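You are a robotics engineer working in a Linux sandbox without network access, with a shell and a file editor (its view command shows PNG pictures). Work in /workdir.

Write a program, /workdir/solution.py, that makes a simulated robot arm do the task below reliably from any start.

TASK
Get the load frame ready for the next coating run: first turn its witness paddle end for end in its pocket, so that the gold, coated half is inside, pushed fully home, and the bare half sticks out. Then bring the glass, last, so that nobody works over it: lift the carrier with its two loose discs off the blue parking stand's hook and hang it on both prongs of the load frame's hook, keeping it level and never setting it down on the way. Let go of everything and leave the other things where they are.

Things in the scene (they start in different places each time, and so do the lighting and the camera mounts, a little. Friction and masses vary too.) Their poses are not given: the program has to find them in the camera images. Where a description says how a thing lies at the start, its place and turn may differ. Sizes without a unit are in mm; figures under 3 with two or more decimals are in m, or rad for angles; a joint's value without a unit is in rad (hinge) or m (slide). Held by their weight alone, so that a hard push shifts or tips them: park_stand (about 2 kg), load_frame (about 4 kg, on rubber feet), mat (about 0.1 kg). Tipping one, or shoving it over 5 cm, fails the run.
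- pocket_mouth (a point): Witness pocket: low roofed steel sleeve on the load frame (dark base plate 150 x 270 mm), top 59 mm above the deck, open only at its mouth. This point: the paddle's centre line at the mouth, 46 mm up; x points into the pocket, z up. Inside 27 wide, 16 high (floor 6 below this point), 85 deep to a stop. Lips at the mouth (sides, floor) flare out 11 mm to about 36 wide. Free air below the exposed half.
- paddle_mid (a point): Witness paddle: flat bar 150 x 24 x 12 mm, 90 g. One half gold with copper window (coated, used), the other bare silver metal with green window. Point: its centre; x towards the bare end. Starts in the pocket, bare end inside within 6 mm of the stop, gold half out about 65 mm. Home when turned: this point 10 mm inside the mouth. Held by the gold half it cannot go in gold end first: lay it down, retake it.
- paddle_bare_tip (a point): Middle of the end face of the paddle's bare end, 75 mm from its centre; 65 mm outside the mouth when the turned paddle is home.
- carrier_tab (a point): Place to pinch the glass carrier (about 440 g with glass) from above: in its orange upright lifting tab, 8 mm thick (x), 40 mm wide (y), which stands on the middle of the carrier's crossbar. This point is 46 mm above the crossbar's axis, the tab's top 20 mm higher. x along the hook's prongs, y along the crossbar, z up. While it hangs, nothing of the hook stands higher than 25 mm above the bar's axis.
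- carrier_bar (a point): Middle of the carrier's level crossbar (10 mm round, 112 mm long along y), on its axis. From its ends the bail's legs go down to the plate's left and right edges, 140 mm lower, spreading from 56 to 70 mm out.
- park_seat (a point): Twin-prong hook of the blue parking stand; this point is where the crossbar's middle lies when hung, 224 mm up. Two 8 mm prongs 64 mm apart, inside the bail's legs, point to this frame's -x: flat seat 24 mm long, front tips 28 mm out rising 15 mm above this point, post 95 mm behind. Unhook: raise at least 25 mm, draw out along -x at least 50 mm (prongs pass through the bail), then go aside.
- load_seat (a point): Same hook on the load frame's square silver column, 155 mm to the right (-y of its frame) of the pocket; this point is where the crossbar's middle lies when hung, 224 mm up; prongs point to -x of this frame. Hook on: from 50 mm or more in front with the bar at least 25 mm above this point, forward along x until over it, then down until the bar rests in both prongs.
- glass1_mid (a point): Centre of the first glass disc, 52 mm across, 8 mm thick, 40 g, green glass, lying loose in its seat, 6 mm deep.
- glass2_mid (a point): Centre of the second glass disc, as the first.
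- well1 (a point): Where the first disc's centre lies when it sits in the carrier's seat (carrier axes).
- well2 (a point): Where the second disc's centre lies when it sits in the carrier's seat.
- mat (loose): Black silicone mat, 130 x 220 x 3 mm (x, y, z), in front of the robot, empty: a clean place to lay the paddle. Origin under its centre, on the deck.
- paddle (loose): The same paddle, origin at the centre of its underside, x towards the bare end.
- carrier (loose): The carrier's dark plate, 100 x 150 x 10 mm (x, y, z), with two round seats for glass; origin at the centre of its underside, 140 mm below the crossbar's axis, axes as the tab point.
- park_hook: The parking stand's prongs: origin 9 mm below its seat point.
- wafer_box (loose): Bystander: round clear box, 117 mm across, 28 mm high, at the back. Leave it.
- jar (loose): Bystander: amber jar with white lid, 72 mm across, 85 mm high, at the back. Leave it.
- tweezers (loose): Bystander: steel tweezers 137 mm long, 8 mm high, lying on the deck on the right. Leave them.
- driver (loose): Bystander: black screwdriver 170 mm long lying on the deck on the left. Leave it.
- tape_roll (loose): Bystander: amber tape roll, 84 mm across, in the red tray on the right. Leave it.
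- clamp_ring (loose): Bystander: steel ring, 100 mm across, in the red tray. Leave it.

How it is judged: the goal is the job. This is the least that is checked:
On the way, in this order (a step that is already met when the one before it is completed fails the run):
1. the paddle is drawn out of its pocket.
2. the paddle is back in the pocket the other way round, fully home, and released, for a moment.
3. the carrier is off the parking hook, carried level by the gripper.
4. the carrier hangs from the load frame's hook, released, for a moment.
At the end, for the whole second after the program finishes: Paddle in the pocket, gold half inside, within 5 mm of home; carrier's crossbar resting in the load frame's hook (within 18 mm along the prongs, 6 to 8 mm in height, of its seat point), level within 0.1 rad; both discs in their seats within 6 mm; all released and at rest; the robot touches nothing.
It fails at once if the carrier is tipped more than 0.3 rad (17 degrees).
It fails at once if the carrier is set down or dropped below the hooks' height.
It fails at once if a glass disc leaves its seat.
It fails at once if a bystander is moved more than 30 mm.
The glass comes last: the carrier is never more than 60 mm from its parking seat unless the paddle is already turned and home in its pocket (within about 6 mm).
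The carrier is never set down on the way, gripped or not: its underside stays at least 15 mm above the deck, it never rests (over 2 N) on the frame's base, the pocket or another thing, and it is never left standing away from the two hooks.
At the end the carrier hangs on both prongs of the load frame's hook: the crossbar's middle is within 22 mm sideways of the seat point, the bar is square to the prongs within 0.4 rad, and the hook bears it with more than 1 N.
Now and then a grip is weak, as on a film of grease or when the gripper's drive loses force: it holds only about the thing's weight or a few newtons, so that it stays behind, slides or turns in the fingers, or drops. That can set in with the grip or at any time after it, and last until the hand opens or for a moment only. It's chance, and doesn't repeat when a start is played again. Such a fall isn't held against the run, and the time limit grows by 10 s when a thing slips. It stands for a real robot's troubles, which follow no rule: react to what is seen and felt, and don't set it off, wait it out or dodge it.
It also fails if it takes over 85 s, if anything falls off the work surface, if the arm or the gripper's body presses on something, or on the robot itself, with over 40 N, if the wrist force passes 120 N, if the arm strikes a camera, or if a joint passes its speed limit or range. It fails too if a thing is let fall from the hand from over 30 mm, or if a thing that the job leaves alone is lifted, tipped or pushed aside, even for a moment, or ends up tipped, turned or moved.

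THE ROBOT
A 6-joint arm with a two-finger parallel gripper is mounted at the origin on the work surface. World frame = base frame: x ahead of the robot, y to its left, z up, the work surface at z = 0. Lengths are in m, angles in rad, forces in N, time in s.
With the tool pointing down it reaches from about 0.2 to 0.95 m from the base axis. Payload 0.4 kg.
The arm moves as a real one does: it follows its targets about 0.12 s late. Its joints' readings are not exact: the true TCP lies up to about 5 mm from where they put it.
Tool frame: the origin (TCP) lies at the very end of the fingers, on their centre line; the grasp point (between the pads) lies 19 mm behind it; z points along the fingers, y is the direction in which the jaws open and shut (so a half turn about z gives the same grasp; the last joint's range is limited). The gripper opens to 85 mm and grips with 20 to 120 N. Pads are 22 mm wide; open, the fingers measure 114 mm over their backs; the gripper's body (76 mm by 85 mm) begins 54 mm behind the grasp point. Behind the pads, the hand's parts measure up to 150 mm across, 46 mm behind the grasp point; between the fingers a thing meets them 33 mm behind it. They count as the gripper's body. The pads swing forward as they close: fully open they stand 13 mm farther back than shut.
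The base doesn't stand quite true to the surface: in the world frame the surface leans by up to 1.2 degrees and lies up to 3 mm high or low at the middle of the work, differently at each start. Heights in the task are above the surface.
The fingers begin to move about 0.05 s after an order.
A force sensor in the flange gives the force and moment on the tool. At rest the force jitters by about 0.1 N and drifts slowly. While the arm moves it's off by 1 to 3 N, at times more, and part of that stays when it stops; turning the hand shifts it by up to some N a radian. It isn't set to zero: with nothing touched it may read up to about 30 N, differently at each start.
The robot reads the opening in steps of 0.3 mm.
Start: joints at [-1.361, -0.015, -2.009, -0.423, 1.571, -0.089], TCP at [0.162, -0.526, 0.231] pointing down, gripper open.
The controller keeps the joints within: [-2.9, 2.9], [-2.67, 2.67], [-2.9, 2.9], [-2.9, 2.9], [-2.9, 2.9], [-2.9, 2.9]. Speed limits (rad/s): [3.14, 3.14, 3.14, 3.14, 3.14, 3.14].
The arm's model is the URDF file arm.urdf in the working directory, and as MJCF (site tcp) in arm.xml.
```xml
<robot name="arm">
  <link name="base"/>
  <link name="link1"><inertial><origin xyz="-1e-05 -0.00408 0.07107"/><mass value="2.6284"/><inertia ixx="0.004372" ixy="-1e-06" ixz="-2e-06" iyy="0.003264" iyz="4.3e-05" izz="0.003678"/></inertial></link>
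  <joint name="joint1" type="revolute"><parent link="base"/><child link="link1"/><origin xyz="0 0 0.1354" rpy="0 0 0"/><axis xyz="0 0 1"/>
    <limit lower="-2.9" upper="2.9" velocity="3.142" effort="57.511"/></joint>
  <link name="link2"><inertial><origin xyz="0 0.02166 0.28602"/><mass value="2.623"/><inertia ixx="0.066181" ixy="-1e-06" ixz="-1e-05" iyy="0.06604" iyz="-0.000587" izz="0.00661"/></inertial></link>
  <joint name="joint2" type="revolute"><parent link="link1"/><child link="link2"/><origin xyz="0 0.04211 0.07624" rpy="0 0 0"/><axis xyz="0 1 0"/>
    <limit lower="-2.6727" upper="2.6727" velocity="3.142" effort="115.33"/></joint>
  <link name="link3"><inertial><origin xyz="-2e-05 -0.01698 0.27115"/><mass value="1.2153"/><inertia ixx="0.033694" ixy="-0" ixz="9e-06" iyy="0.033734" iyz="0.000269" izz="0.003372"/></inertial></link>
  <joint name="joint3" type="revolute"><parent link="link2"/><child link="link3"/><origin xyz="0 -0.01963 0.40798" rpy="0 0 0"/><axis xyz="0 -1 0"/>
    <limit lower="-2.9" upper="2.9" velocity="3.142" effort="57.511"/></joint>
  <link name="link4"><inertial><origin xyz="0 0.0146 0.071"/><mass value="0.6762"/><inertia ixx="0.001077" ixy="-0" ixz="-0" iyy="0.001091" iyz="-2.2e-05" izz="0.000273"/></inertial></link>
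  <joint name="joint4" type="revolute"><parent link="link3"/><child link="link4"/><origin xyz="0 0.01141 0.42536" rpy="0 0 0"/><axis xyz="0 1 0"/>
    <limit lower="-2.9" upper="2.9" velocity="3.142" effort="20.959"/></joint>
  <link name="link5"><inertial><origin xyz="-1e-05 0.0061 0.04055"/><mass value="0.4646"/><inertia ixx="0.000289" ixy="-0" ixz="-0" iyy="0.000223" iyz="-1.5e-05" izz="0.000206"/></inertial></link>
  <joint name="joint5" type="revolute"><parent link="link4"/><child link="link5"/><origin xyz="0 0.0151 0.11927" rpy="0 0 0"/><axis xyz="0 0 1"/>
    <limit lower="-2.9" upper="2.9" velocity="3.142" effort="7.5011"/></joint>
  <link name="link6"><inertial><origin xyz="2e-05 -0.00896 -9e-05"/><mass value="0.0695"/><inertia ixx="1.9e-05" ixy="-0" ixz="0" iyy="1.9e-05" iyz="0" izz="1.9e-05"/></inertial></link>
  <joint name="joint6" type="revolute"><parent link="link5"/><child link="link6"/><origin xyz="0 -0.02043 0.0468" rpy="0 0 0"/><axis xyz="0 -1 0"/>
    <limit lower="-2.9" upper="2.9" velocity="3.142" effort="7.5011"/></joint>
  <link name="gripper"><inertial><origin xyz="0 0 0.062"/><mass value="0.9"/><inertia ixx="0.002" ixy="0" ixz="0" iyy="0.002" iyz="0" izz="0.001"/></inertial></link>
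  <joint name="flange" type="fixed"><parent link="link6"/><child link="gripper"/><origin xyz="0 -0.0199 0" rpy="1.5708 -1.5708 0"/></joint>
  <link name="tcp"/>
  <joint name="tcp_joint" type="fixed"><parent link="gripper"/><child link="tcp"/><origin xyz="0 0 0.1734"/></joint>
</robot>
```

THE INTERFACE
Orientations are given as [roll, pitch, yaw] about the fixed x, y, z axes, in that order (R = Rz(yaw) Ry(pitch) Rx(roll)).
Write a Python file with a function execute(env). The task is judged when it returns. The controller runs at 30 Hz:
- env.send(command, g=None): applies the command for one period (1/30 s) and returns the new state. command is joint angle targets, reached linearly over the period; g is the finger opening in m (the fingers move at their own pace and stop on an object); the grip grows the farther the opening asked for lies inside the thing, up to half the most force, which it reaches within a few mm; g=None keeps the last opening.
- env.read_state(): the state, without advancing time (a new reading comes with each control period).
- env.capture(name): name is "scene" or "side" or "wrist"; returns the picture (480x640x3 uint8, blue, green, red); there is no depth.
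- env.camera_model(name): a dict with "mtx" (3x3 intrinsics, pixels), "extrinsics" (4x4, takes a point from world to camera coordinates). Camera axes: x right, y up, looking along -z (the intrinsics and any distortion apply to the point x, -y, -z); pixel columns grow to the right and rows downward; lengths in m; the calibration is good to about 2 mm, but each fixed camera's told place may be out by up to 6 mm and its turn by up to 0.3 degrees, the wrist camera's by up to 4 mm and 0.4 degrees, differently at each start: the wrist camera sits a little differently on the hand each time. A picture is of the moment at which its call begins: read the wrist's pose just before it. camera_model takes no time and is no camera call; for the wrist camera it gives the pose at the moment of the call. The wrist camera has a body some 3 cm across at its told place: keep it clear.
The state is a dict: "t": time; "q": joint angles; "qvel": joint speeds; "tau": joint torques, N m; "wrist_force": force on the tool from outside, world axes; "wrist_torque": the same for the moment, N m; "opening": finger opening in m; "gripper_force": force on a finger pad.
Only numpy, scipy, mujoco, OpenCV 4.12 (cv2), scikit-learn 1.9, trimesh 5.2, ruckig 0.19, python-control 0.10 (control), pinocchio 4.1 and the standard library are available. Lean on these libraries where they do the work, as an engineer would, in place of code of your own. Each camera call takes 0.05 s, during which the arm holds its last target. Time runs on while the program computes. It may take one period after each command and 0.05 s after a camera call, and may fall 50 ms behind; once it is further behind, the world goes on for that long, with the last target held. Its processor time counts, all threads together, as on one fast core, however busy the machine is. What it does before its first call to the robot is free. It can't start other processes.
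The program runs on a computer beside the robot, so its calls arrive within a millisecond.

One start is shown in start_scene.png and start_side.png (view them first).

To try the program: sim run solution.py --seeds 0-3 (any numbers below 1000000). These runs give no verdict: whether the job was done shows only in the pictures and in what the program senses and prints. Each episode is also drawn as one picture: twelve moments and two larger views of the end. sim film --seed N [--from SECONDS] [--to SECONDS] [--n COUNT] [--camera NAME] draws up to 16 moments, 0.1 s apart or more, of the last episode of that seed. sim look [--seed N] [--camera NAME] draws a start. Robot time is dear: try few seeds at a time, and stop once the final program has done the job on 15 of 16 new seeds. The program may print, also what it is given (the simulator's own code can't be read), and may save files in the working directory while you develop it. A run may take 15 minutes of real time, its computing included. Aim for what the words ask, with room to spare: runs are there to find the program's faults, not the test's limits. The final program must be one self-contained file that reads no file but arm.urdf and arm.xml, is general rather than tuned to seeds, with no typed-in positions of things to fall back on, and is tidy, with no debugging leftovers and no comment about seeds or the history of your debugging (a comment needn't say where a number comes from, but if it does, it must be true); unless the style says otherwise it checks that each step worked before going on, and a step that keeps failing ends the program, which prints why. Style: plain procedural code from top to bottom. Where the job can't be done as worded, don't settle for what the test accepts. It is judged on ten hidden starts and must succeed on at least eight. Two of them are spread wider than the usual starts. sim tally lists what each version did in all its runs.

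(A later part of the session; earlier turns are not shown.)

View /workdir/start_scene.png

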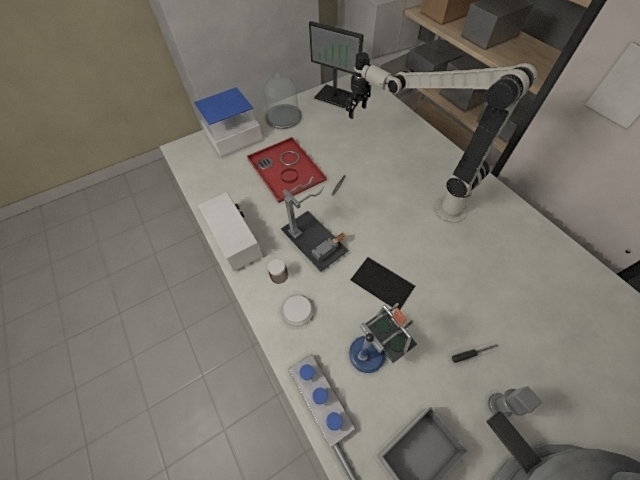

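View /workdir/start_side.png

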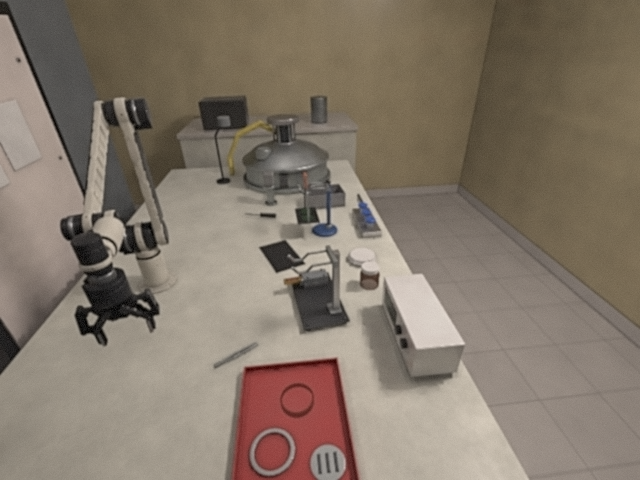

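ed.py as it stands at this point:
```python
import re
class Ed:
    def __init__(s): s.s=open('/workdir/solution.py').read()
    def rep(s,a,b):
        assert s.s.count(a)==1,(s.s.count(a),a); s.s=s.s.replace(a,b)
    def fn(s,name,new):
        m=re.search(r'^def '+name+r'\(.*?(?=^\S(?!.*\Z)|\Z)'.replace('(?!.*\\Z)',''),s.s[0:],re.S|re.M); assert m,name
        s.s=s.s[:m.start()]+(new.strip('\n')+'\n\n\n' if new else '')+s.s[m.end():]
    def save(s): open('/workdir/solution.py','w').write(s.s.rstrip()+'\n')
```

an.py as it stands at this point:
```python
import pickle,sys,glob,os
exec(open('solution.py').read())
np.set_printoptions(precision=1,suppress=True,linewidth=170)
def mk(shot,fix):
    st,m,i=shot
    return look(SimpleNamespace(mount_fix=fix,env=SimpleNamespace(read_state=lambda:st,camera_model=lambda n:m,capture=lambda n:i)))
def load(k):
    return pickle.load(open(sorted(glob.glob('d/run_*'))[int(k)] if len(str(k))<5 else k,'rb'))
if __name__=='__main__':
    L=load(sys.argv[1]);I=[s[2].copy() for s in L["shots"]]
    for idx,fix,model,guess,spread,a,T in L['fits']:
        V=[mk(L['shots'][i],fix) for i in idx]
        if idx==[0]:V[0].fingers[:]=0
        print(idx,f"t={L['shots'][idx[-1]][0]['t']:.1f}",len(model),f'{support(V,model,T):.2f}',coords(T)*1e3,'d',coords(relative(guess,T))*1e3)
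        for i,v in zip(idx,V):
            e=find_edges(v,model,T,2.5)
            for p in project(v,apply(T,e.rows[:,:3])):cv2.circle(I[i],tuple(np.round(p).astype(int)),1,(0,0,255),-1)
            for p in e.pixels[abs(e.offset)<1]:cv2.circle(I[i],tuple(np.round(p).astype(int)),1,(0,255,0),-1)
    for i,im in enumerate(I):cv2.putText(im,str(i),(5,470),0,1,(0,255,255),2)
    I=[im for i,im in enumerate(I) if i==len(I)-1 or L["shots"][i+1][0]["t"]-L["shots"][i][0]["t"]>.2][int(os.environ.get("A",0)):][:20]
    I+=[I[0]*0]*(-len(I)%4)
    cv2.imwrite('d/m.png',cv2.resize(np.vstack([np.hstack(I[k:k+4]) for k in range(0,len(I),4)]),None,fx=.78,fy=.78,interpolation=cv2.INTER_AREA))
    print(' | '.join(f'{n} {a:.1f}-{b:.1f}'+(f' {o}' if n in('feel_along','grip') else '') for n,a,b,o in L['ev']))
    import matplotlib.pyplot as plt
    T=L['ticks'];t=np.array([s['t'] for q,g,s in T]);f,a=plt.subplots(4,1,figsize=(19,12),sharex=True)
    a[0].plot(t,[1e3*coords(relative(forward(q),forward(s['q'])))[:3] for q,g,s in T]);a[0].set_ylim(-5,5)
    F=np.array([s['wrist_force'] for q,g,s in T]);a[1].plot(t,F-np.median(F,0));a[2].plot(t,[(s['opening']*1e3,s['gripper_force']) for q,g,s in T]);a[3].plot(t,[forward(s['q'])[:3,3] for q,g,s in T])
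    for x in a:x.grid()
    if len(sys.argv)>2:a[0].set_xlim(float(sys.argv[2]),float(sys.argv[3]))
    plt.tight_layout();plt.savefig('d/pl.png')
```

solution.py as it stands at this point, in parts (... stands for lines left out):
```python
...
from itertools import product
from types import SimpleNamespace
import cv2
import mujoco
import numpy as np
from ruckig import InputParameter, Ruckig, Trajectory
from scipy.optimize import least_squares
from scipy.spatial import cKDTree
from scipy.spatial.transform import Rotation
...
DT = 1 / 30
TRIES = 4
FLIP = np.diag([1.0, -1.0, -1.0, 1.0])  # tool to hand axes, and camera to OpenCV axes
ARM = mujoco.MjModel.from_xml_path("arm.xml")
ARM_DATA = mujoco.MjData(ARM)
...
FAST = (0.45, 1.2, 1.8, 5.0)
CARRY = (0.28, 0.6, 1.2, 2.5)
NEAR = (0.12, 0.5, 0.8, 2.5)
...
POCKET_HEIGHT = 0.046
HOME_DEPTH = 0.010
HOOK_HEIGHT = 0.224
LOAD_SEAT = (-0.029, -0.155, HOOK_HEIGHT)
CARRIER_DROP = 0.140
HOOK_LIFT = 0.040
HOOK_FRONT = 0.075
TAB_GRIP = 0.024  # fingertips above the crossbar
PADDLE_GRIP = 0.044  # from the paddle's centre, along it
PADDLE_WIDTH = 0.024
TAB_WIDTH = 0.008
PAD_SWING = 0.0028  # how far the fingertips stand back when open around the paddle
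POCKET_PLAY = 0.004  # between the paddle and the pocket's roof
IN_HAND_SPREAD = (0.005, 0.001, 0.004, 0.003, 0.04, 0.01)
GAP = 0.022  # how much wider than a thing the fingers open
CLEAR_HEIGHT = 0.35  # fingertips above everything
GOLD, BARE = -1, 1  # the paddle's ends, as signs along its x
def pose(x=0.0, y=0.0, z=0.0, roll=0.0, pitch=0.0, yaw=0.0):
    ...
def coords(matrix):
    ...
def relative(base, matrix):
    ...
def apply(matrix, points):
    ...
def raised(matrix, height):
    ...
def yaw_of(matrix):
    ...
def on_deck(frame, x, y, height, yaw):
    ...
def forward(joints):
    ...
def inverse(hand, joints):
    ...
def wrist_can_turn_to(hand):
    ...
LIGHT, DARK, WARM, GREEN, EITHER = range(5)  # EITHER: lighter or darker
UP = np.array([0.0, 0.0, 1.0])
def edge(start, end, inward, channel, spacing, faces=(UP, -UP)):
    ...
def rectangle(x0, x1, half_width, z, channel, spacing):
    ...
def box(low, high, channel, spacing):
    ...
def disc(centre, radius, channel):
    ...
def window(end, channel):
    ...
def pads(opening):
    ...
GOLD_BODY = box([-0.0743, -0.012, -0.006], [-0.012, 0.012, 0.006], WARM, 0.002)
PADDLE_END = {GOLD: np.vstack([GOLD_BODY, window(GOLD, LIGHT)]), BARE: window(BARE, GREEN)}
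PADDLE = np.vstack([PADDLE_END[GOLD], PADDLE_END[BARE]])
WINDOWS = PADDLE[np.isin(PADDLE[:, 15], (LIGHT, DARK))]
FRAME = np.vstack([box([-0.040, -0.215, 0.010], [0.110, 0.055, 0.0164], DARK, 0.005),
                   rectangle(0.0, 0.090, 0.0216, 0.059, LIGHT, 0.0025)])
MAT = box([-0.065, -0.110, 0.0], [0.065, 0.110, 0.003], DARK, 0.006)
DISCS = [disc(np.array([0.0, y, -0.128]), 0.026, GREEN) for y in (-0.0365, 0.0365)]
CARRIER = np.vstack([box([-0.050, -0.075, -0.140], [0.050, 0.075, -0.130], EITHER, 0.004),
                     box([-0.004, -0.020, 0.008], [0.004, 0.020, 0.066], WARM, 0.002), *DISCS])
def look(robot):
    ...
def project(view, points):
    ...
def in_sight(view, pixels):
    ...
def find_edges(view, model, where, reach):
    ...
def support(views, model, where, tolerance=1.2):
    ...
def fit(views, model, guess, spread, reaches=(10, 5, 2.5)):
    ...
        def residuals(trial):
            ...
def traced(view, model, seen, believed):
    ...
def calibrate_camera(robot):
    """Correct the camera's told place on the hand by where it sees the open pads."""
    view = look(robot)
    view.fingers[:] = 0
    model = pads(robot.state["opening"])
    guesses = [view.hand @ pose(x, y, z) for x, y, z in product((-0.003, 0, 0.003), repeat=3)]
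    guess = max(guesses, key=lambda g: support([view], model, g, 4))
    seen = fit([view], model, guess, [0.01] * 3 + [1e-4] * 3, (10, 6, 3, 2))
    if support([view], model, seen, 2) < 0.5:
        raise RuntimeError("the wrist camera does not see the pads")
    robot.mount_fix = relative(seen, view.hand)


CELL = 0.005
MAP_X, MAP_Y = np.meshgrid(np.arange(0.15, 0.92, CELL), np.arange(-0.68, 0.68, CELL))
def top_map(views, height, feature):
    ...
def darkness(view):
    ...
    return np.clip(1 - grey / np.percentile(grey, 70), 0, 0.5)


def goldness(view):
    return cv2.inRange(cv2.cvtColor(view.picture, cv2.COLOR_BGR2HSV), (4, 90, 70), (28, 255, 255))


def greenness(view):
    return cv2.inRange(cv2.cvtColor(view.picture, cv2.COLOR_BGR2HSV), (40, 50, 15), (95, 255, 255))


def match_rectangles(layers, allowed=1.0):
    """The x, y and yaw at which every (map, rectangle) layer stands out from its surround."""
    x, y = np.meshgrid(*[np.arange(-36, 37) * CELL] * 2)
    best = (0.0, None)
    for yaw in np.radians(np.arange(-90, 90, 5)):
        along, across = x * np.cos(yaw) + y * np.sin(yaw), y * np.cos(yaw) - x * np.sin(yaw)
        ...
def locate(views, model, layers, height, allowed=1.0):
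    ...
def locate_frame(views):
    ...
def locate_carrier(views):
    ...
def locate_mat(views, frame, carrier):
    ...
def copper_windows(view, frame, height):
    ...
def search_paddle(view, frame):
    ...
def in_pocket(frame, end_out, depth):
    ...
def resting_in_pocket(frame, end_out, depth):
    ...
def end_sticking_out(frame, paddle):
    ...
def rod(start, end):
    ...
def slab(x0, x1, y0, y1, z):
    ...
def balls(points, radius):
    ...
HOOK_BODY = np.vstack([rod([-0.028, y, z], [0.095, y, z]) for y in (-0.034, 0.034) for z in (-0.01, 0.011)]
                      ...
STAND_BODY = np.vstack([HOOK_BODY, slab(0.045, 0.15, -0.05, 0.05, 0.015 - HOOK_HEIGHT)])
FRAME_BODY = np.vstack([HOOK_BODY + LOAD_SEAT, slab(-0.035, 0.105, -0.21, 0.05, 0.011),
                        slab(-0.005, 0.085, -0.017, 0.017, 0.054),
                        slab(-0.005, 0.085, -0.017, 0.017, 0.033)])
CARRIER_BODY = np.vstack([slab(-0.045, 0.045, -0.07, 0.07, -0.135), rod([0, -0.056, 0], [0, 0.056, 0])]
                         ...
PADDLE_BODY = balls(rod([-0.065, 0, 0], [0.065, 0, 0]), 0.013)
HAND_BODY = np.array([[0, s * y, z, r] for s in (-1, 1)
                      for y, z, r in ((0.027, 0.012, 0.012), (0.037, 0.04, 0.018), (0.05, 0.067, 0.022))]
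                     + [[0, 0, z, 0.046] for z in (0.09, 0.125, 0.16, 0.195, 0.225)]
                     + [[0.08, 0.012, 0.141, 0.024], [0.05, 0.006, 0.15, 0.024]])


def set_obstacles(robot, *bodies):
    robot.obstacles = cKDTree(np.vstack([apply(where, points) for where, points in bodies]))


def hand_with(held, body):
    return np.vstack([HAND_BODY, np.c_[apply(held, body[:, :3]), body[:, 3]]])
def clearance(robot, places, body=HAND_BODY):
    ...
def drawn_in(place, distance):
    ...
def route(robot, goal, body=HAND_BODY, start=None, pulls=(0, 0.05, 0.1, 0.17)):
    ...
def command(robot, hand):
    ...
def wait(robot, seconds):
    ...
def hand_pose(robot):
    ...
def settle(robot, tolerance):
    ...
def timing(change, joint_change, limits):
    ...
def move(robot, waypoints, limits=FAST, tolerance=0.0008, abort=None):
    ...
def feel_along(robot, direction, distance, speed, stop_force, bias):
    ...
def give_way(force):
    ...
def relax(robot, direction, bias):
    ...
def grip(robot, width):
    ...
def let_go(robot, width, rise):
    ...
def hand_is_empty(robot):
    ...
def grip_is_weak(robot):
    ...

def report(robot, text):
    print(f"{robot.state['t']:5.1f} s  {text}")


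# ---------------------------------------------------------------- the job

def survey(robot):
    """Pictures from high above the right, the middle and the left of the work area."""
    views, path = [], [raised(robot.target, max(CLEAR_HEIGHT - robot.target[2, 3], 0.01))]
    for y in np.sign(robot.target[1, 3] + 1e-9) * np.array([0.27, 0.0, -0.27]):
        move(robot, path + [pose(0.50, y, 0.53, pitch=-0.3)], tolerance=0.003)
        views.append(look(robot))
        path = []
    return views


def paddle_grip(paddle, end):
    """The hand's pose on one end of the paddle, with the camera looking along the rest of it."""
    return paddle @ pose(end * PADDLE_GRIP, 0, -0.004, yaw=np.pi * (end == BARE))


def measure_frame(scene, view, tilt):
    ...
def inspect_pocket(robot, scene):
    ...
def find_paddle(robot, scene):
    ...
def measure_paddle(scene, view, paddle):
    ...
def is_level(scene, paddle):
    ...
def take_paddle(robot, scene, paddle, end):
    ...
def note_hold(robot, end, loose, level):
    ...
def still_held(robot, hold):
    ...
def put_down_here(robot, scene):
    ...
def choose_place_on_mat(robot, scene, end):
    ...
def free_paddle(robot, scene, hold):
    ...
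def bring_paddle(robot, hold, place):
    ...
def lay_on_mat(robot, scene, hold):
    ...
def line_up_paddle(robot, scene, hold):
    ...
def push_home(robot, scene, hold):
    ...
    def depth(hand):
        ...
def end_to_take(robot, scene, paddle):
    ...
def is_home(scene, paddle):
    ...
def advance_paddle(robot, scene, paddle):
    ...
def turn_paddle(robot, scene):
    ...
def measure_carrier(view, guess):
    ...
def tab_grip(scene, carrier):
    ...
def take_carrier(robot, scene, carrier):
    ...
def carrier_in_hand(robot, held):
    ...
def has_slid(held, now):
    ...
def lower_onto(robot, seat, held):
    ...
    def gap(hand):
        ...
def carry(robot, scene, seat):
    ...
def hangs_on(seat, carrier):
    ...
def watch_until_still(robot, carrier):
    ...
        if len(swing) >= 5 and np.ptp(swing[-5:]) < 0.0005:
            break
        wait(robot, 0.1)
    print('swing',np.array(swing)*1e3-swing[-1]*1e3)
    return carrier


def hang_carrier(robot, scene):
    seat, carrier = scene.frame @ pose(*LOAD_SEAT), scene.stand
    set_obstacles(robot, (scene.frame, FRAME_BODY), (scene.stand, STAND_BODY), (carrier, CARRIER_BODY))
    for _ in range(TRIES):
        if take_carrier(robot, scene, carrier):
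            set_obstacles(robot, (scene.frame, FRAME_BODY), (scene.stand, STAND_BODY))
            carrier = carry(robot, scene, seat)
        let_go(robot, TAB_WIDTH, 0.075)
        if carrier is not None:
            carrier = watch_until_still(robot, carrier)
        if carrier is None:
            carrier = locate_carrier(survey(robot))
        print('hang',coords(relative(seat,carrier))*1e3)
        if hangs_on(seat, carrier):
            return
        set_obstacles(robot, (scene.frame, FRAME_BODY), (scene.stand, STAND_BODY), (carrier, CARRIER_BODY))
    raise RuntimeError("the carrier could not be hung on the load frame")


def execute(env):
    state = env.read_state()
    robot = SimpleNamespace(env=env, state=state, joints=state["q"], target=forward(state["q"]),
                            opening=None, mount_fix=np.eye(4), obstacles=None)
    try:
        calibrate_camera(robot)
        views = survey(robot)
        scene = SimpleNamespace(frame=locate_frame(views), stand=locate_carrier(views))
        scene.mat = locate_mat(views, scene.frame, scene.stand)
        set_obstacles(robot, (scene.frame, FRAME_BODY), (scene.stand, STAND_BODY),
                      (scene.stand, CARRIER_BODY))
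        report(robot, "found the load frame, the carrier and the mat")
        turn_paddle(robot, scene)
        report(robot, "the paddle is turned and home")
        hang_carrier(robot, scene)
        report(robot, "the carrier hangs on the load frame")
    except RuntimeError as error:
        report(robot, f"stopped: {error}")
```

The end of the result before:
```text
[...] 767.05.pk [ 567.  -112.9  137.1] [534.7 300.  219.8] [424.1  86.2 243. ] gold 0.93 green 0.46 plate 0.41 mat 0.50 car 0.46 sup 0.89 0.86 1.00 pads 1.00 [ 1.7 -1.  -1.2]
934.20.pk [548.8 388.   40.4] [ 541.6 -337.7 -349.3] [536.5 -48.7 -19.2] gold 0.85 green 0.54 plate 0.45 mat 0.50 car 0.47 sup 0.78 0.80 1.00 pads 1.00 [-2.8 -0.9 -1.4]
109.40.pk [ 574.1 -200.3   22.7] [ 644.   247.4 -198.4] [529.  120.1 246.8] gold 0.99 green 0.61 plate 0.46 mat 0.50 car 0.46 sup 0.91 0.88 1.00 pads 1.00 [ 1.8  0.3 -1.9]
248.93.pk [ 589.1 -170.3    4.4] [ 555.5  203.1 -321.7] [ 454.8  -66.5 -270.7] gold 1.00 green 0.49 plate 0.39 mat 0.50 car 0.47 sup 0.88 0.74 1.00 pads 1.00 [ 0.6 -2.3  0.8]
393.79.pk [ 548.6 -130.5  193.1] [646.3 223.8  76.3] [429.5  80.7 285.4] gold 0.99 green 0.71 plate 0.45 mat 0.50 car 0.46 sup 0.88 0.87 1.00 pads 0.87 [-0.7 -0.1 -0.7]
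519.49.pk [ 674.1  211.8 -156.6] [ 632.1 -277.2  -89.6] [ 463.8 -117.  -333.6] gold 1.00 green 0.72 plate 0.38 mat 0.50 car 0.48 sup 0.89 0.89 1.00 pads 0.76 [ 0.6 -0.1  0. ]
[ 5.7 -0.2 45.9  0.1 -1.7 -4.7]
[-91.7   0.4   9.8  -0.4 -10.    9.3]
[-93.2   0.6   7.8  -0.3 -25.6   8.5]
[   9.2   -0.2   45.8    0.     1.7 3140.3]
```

```bash
cd /workdir; cat > t7.py <<'E'
exec(open('an.py').read().split('if __name__')[0])
def gn(view):
    return np.clip(cv2.blur(view.channels[GREEN],(3,3))/(view.channels[LIGHT]+20)-np.median(view.channels[GREEN]/(view.channels[LIGHT]+20)),0,.25)
R=[]
for fn,i in(('610.26',1),('262.90',3),('519.49',0)):
    L=load(glob.glob(f'd/old*/run_*{fn}.pk')[0]);v=mk(L['shots'][i],np.eye(4))
    R.append(np.hstack([v.picture,cv2.cvtColor(greenness(v),8),cv2.cvtColor((gn(v)*1020).astype('u1'),8)]))
cv2.imwrite('d/z.png',np.vstack(R))
E
python t7.py
```

View /workdir/d/z.png

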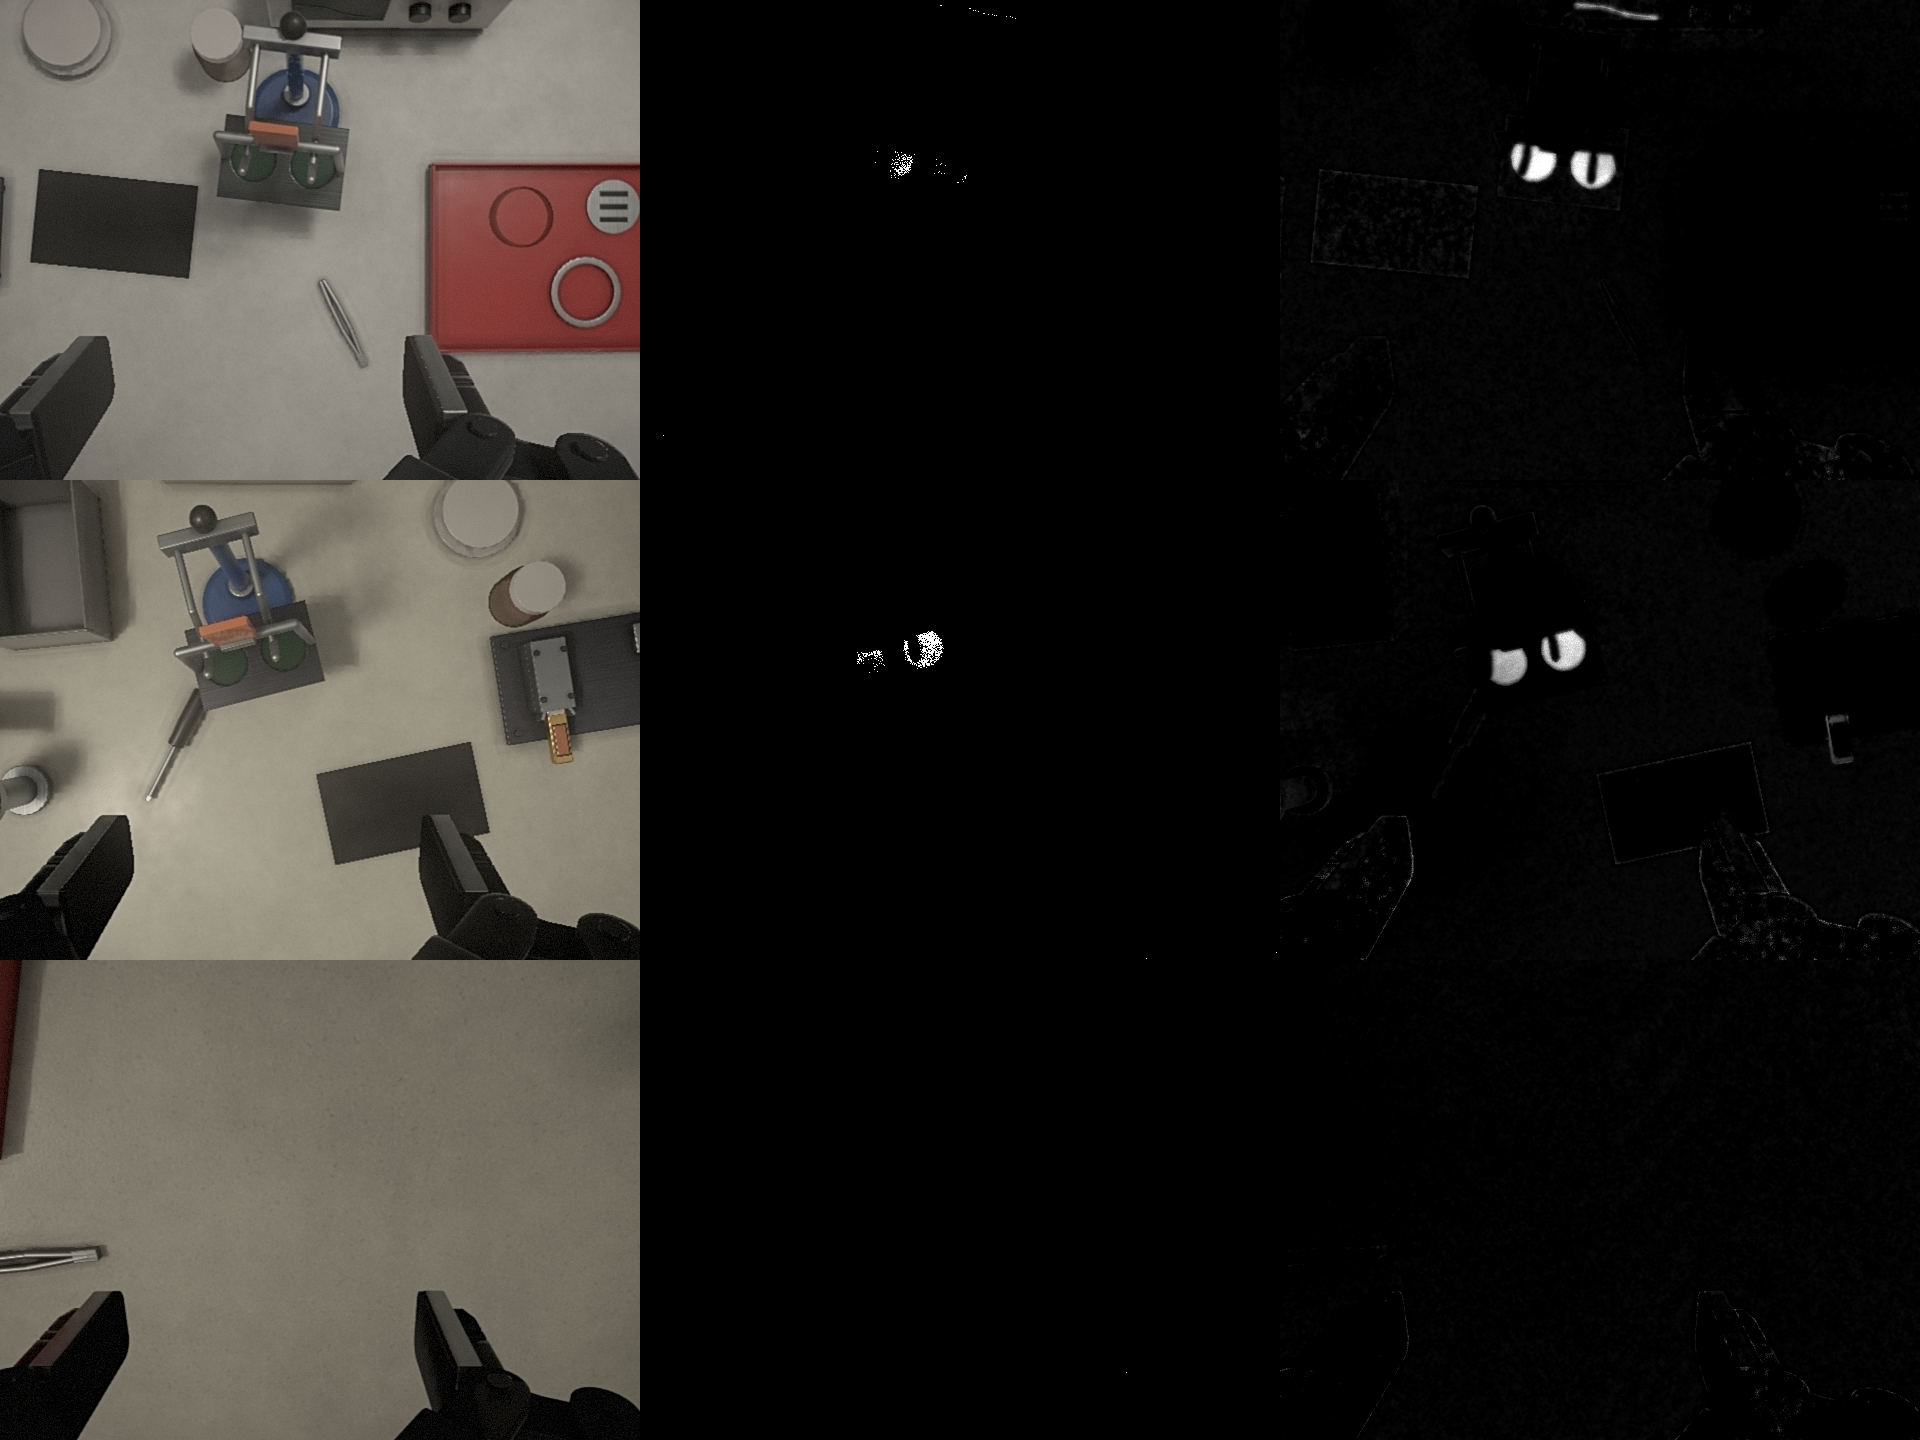

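```bash
cd /workdir; python - <<'E'
from ed import Ed
e=Ed()
e.fn('greenness','''
def greenness(view):
    share = view.channels[GREEN] / (view.channels[LIGHT] + 20)
    return np.clip(cv2.blur(share, (3, 3)) - np.median(share[::4, ::4]), 0, 0.25)
''')
e.rep("(4, 90, 70), (28, 255, 255)","(4, 75, 55), (28, 255, 255)")
e.rep('''    guesses = [view.hand @ pose(x, y, z) for x, y, z in product((-0.003, 0, 0.003), repeat=3)]
    guess = max(guesses, key=lambda g: support([view], model, g, 4))
    seen = fit([view], model, guess, [0.01] * 3 + [1e-4] * 3, (10, 6, 3, 2))''','''    guesses = [view.hand @ pose(*shift) for shift in product(np.linspace(-0.004, 0.004, 5), repeat=3)]
    guess = max(guesses, key=lambda g: support([view], model, g, 4))
    seen = fit([view], model, guess, [0.01] * 3 + [1e-4] * 3, (16, 10, 6, 3, 2))''')
e.rep("def survey(robot):","def survey(robot, x=0.50):")
e.rep("pose(0.50, y, 0.53","pose(x, y, 0.53")
e.rep("def paddle_grip(",'''def find_scene(robot):
    """The load frame, the parking stand (by the carrier on it) and the mat."""
    views = []
    for x in (0.50, 0.40, 0.60):
        views += survey(robot, x)
        try:
            frame, stand = locate_frame(views), locate_carrier(views)
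            return SimpleNamespace(frame=frame, stand=stand, mat=locate_mat(views, frame, stand))
        except RuntimeError as error:
            report(robot, error)
    raise RuntimeError("three surveys did not show everything")


def paddle_grip(''')
e.rep('''        views = survey(robot)
        scene = SimpleNamespace(frame=locate_frame(views), stand=locate_carrier(views))
        scene.mat = locate_mat(views, scene.frame, scene.stand)
        set_obstacles(robot, (scene.frame, FRAME_BODY), (scene.stand, STAND_BODY),
                      (scene.stand, CARRIER_BODY))
''','''        scene = find_scene(robot)
        set_obstacles(robot, scene, scene.stand)
''')
e.fn('set_obstacles','''
def set_obstacles(robot, scene, carrier=None):
    bodies = [apply(scene.frame, FRAME_BODY), apply(scene.stand, STAND_BODY)]
    if carrier is not None:
        bodies.append(apply(carrier, CARRIER_BODY))
    robot.obstacles = cKDTree(np.vstack(bodies))
''')
e.fn('hang_carrier','''
def hang_carrier(robot, scene):
    seat, carrier = scene.frame @ pose(*LOAD_SEAT), scene.stand
    for _ in range(TRIES):
        set_obstacles(robot, scene, carrier)
        if take_carrier(robot, scene, carrier):
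            set_obstacles(robot, scene)
            carrier = carry(robot, scene, seat)
        let_go(robot, TAB_WIDTH, 0.075)
        if carrier is not None:
            carrier = watch_until_still(robot, carrier)
        if carrier is None:
            carrier = locate_carrier(survey(robot))
        print('hang',coords(relative(seat,carrier))*1e3)
        if hangs_on(seat, carrier):
            view = look(robot)
            if min(support([view], glass, carrier, 4) for glass in DISCS) < 0.3:
                raise RuntimeError("a glass disc is not in its seat")
            return
    raise RuntimeError("the carrier could not be hung on the load frame")
''')
e.save()
E
cat > t8.py <<'E'
exec(open('an.py').read().split('if __name__')[0])
for fn in sorted(glob.glob('d/old*/run_*')):
    L=load(fn);st,m,i=L['shots'][0];r=SimpleNamespace(mount_fix=np.eye(4),state=st,env=SimpleNamespace(read_state=lambda:st,camera_model=lambda n:m,capture=lambda n:i))
    calibrate_camera(r);fix=r.mount_fix;v0=mk(L['shots'][0],fix);v0.fingers[:]=0
    V=[mk(s,fix) for s in L['shots'][1:4]];F=locate_frame(V);C=locate_carrier(V);Mt=locate_mat(V,F,C)
    f=L['fits'][-1];v=mk(L['shots'][f[0][-1]],f[1])
    print(fn[-9:],coords(fix)[:3]*1e3,coords(L['fits'][1][1])[:3]*1e3,'%.2f'%support([v0],pads(st['opening']),v0.hand,2),coords(relative(L['fits'][2][-1],C))[[0,1,5]]*1e3,coords(relative(L['fits'][3][-1],Mt))[[0,1,5]]*1e3,coords(F)[:2]*1e3,[round(float(support([v],d,f[-1],4)),2) for d in DISCS])
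E
python t8.py
cat > mc.py <<'E'
exec(open('solution.py').read());import time,collections
rng=np.random.default_rng(0);U=rng.uniform;res=collections.Counter();rooms=[];slow=0;peak=0
def rect(T,x0,x1,y0,y1):return apply(T,slab(x0,x1,y0,y1,0))[:,:2]
def send(q,g):
    global peak
    peak=max(peak,abs(q-r.state['q']).max()*30/3.14)
    H.append(coords(r.target));return dict(q=q,t=0,opening=.024,gripper_force=60,wrist_force=np.zeros(3))
n=0
while n<150:
    s=rng.choice([-1,1]);F=pose(U(.45,.72),s*U(.08,.36)+.08,0,yaw=U(-.35,.35));C=pose(U(.45,.72),-s*U(.08,.42),.224,yaw=U(-.55,.55));Mt=pose(U(.36,.58),U(-.18,.18),0,yaw=U(-.5,.5))
    R=[rect(F,-.065,.11,-.215,.055),rect(C,-.05,.16,-.075,.075),rect(Mt,-.065,.065,-.11,.11)]
    if min(cKDTree(R[i]).query(R[j])[0].min()-d for i,j,d in((0,1,.04),(0,2,.009),(1,2,.009)))<0:continue
    n+=1;sc=SimpleNamespace(frame=F,stand=C,mat=Mt);T=pose(.5,.27,.53,pitch=-.3);q=inverse(T,[.4,0,-1.5,.3,1.57,.4]);H=[]
    r=SimpleNamespace(env=SimpleNamespace(send=send),state=dict(q=q),joints=q,target=T,opening=None);set_obstacles(r,sc,C);room=[]
    def go(g,body=HAND_BODY,lim=FAST,**k):
        global slow
        t=time.process_time();p=route(r,g,body,**k);slow=max(slow,time.process_time()-t);H.clear();move(r,p,lim);room.append(clearance(r,H,body))
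    def line(g,body=HAND_BODY):H.clear();move(r,[g]);room.append(clearance(r,H,body))
    try:
        go(F@pose(.005,0,.2));P=resting_in_pocket(F,GOLD,.008);g=paddle_grip(P,GOLD);go(raised(g,.04));line(g);line(g@pose(-.133));h=relative(g,P)
        pl=choose_place_on_mat(r,sc,GOLD);kw=dict(pulls=(.04,.08,.12,.17));go(raised(paddle_grip(pl,GOLD),.035),hand_with(h,PADDLE_BODY),CARRY,**kw)
        g=paddle_grip(pl,BARE);go(raised(g,.04));line(g);line(raised(g,.035));h=relative(g,pl);go(paddle_grip(in_pocket(F,BARE,-.125),BARE),hand_with(h,PADDLE_BODY),CARRY,**kw)
        line(paddle_grip(in_pocket(F,BARE,.01),BARE));line(raised(r.target,.038));go(F@pose(.005,0,.2));g=tab_grip(sc,C);go(raised(g,.1));move(r,[g,raised(g,.04)]);set_obstacles(r,sc)
        h=relative(g,C);move(r,[pose(*-HOOK_FRONT*C[:3,0])@r.target]);go(F@pose(*LOAD_SEAT)@pose(-HOOK_FRONT,0,HOOK_LIFT)@np.linalg.inv(h),hand_with(h,balls(CARRIER_BODY[::2],.008)),CARRY)
        res['ok']+=1;rooms.append(room)
        if min(room)<.004:print('tight',np.round(np.array(room)*1e3),coords(F)[[0,1,5]].round(2),coords(C)[[0,1,5]].round(2),coords(Mt)[[0,1,5]].round(2))
    except RuntimeError as e:res['fail']+=1;print(e,len(room),coords(F)[[0,1,5]].round(2),coords(C)[[0,1,5]].round(2),coords(Mt)[[0,1,5]].round(2))
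print(res,np.round(np.percentile(rooms,[0,5,50],axis=0)*1e3),slow,peak)
E
time python mc.py
```

```text
445.80.pk [ 2.   0.9 -0.5] [ 2.   0.9 -0.5] 0.95 [-0.1 -0.  -1.4] [ 0. -0.  0.] [645.2 240.4] [0.61, 0.68]
693.91.pk [-0.6 -0.2 -0.9] [-0.6 -0.2 -0.9] 1.00 [-0.  0.  0.] [-0.  0.  0.] [ 513.1 -184.9] [0.61, 0.71]
699.66.pk [2.6 0.3 1.4] [2.6 0.3 1.4] 1.00 [-0.  0. -0.] [ 0. -0.  0.] [565.7 307.4] [0.61, 0.82]
721.03.pk [ 1.2 -3.   0.2] [ 1.2 -3.   0.2] 1.00 [ 0.  -0.  -1.8] [ 0.  0. -0.] [538.2 -48.6] [0.57, 0.68]
732.64.pk [-0.6 -0.2  4. ] [-0.6 -0.2  4. ] 0.97 [-0.  0. -0.] [ 0.  0. -0.] [605.7 260.4] [0.64, 0.79]
143.00.pk [ 0.5 -1.6  0.1] [ 0.5 -1.6  0.1] 1.00 [-0. -0. -0.] [-0.  0. -0.] [643.6 297.7] [0.54, 0.79]
143.91.pk [-3.   0.7  2.7] [-3.   0.7  2.7] 1.00 [ 0. -0. -0.] [-0.   0.   0.2] [617.4 -32.8] [0.61, 0.75]
148.10.pk [-0.3  0.9 -2.1] [-0.3  0.9 -2.1] 1.00 [-0.  0. -0.] [-0.  0. -0.] [649.7 314.9] [0.64, 0.79]
155.36.pk [-0.2 -1.4 -0.1] [-0.2 -1.4 -0.1] 1.00 [-0. -0. -0.] [ 0. -0.  0.] [499.7 -90.4] [0.54, 0.75]
260.67.pk [ 2.1 -2.8  2.6] [ 2.  -2.8  2.6] 1.00 [0. 0. 0.] [ 0. -0. -0.] [642.3 198.5] [0.57, 0.71]
262.90.pk [-0.3  1.3 -0. ] [-0.3  1.3 -0. ] 1.00 [ 0.  -0.  -0.1] [ 0. -0.  0.] [537.  -52.6] [0.46, 0.64]
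477.94.pk [-1.7 -0.6 -1.5] [-1.7 -0.6 -1.5] 1.00 [-0.   0.  -0.1] [-0.  0. -0.] [ 566.1 -177.9] [0.57, 0.71]
481.95.pk [-0.3  1.7 -0.7] [-0.3  1.7 -0.7] 1.00 [ 0.   0.  -0.1] [-0.  0. -0.] [612.2 283.4] [0.64, 0.71]
485.54.pk [-0.3  0.9 -2.1] [-0.3  0.9 -2.1] 1.00 [-0.  0. -0.] [-0.  0. -0.] [649.7 314.9] [0.61, 0.75]
490.16.pk [2.9 0.9 2.1] [2.9 0.9 2.1] 1.00 [ 0.   0.  -1.4] [-0.  0.  0.] [526.6 328.8] [0.57, 0.79]
600.58.pk [1.4 0.6 0.1] [1.4 0.6 0.1] 1.00 [ 0. -0. -0.] [0. 0. 0.] [ 587.2 -164.5] [0.5, 0.71]
610.26.pk [-1.  -3.9 -1.5] [-1.  -3.9 -1.5] 1.00 [-0.   0.   1.8] [-0. -0. -0.] [512.7 352.1] [0.29, 0.61]
767.05.pk [ 1.7 -1.  -1.2] [ 1.7 -1.  -1.2] 1.00 [-0.  -0.   0.1] [ 0. -0. -0.] [ 567.  -112.9] [0.57, 0.75]
934.20.pk [-2.8 -0.9 -1.4] [-2.8 -0.9 -1.4] 1.00 [-0. -0. -0.] [-0.  0. -0.] [548.8 388. ] [0.54, 0.68]
109.40.pk [ 1.8  0.3 -1.9] [ 1.8  0.3 -1.9] 1.00 [ 0. -0.  0.] [-0.  0.  0.] [ 574.1 -200.3] [0.57, 0.71]
248.93.pk [ 0.6 -2.3  0.8] [ 0.6 -2.3  0.8] 1.00 [-0. -0.  0.] [ 0. -0. -0.] [ 589.1 -170.3] [0.43, 0.75]
393.79.pk [-0.7 -0.1 -0.7] [-0.7 -0.1 -0.7] 0.87 [-0. -0. -0.] [0. 0. 0.] [ 548.6 -130.5] [0.57, 0.68]
519.49.pk [-1.6 -0.1  0.1] [ 0.6 -0.1  0. ] 1.00 [-2.1 -0.2  0.9] [-2.  -0.7  0.1] [672.  211.8] [0.0, 0.0]
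Counter({'ok': 150}) [[32. 35. 16. 16. 23. 31. 40. 40. 25. 14. 14. 33. 29. 28.]
 [40. 35. 16. 16. 24. 40. 40. 40. 27. 14. 14. 33. 34. 29.]
 [40. 35. 16. 16. 25. 40. 40. 40. 27. 14. 14. 33. 40. 37.]] 0.03419137099999858 0.666014603445001

real	1m1.635s
user	1m2.136s
sys	0m0.068s
```

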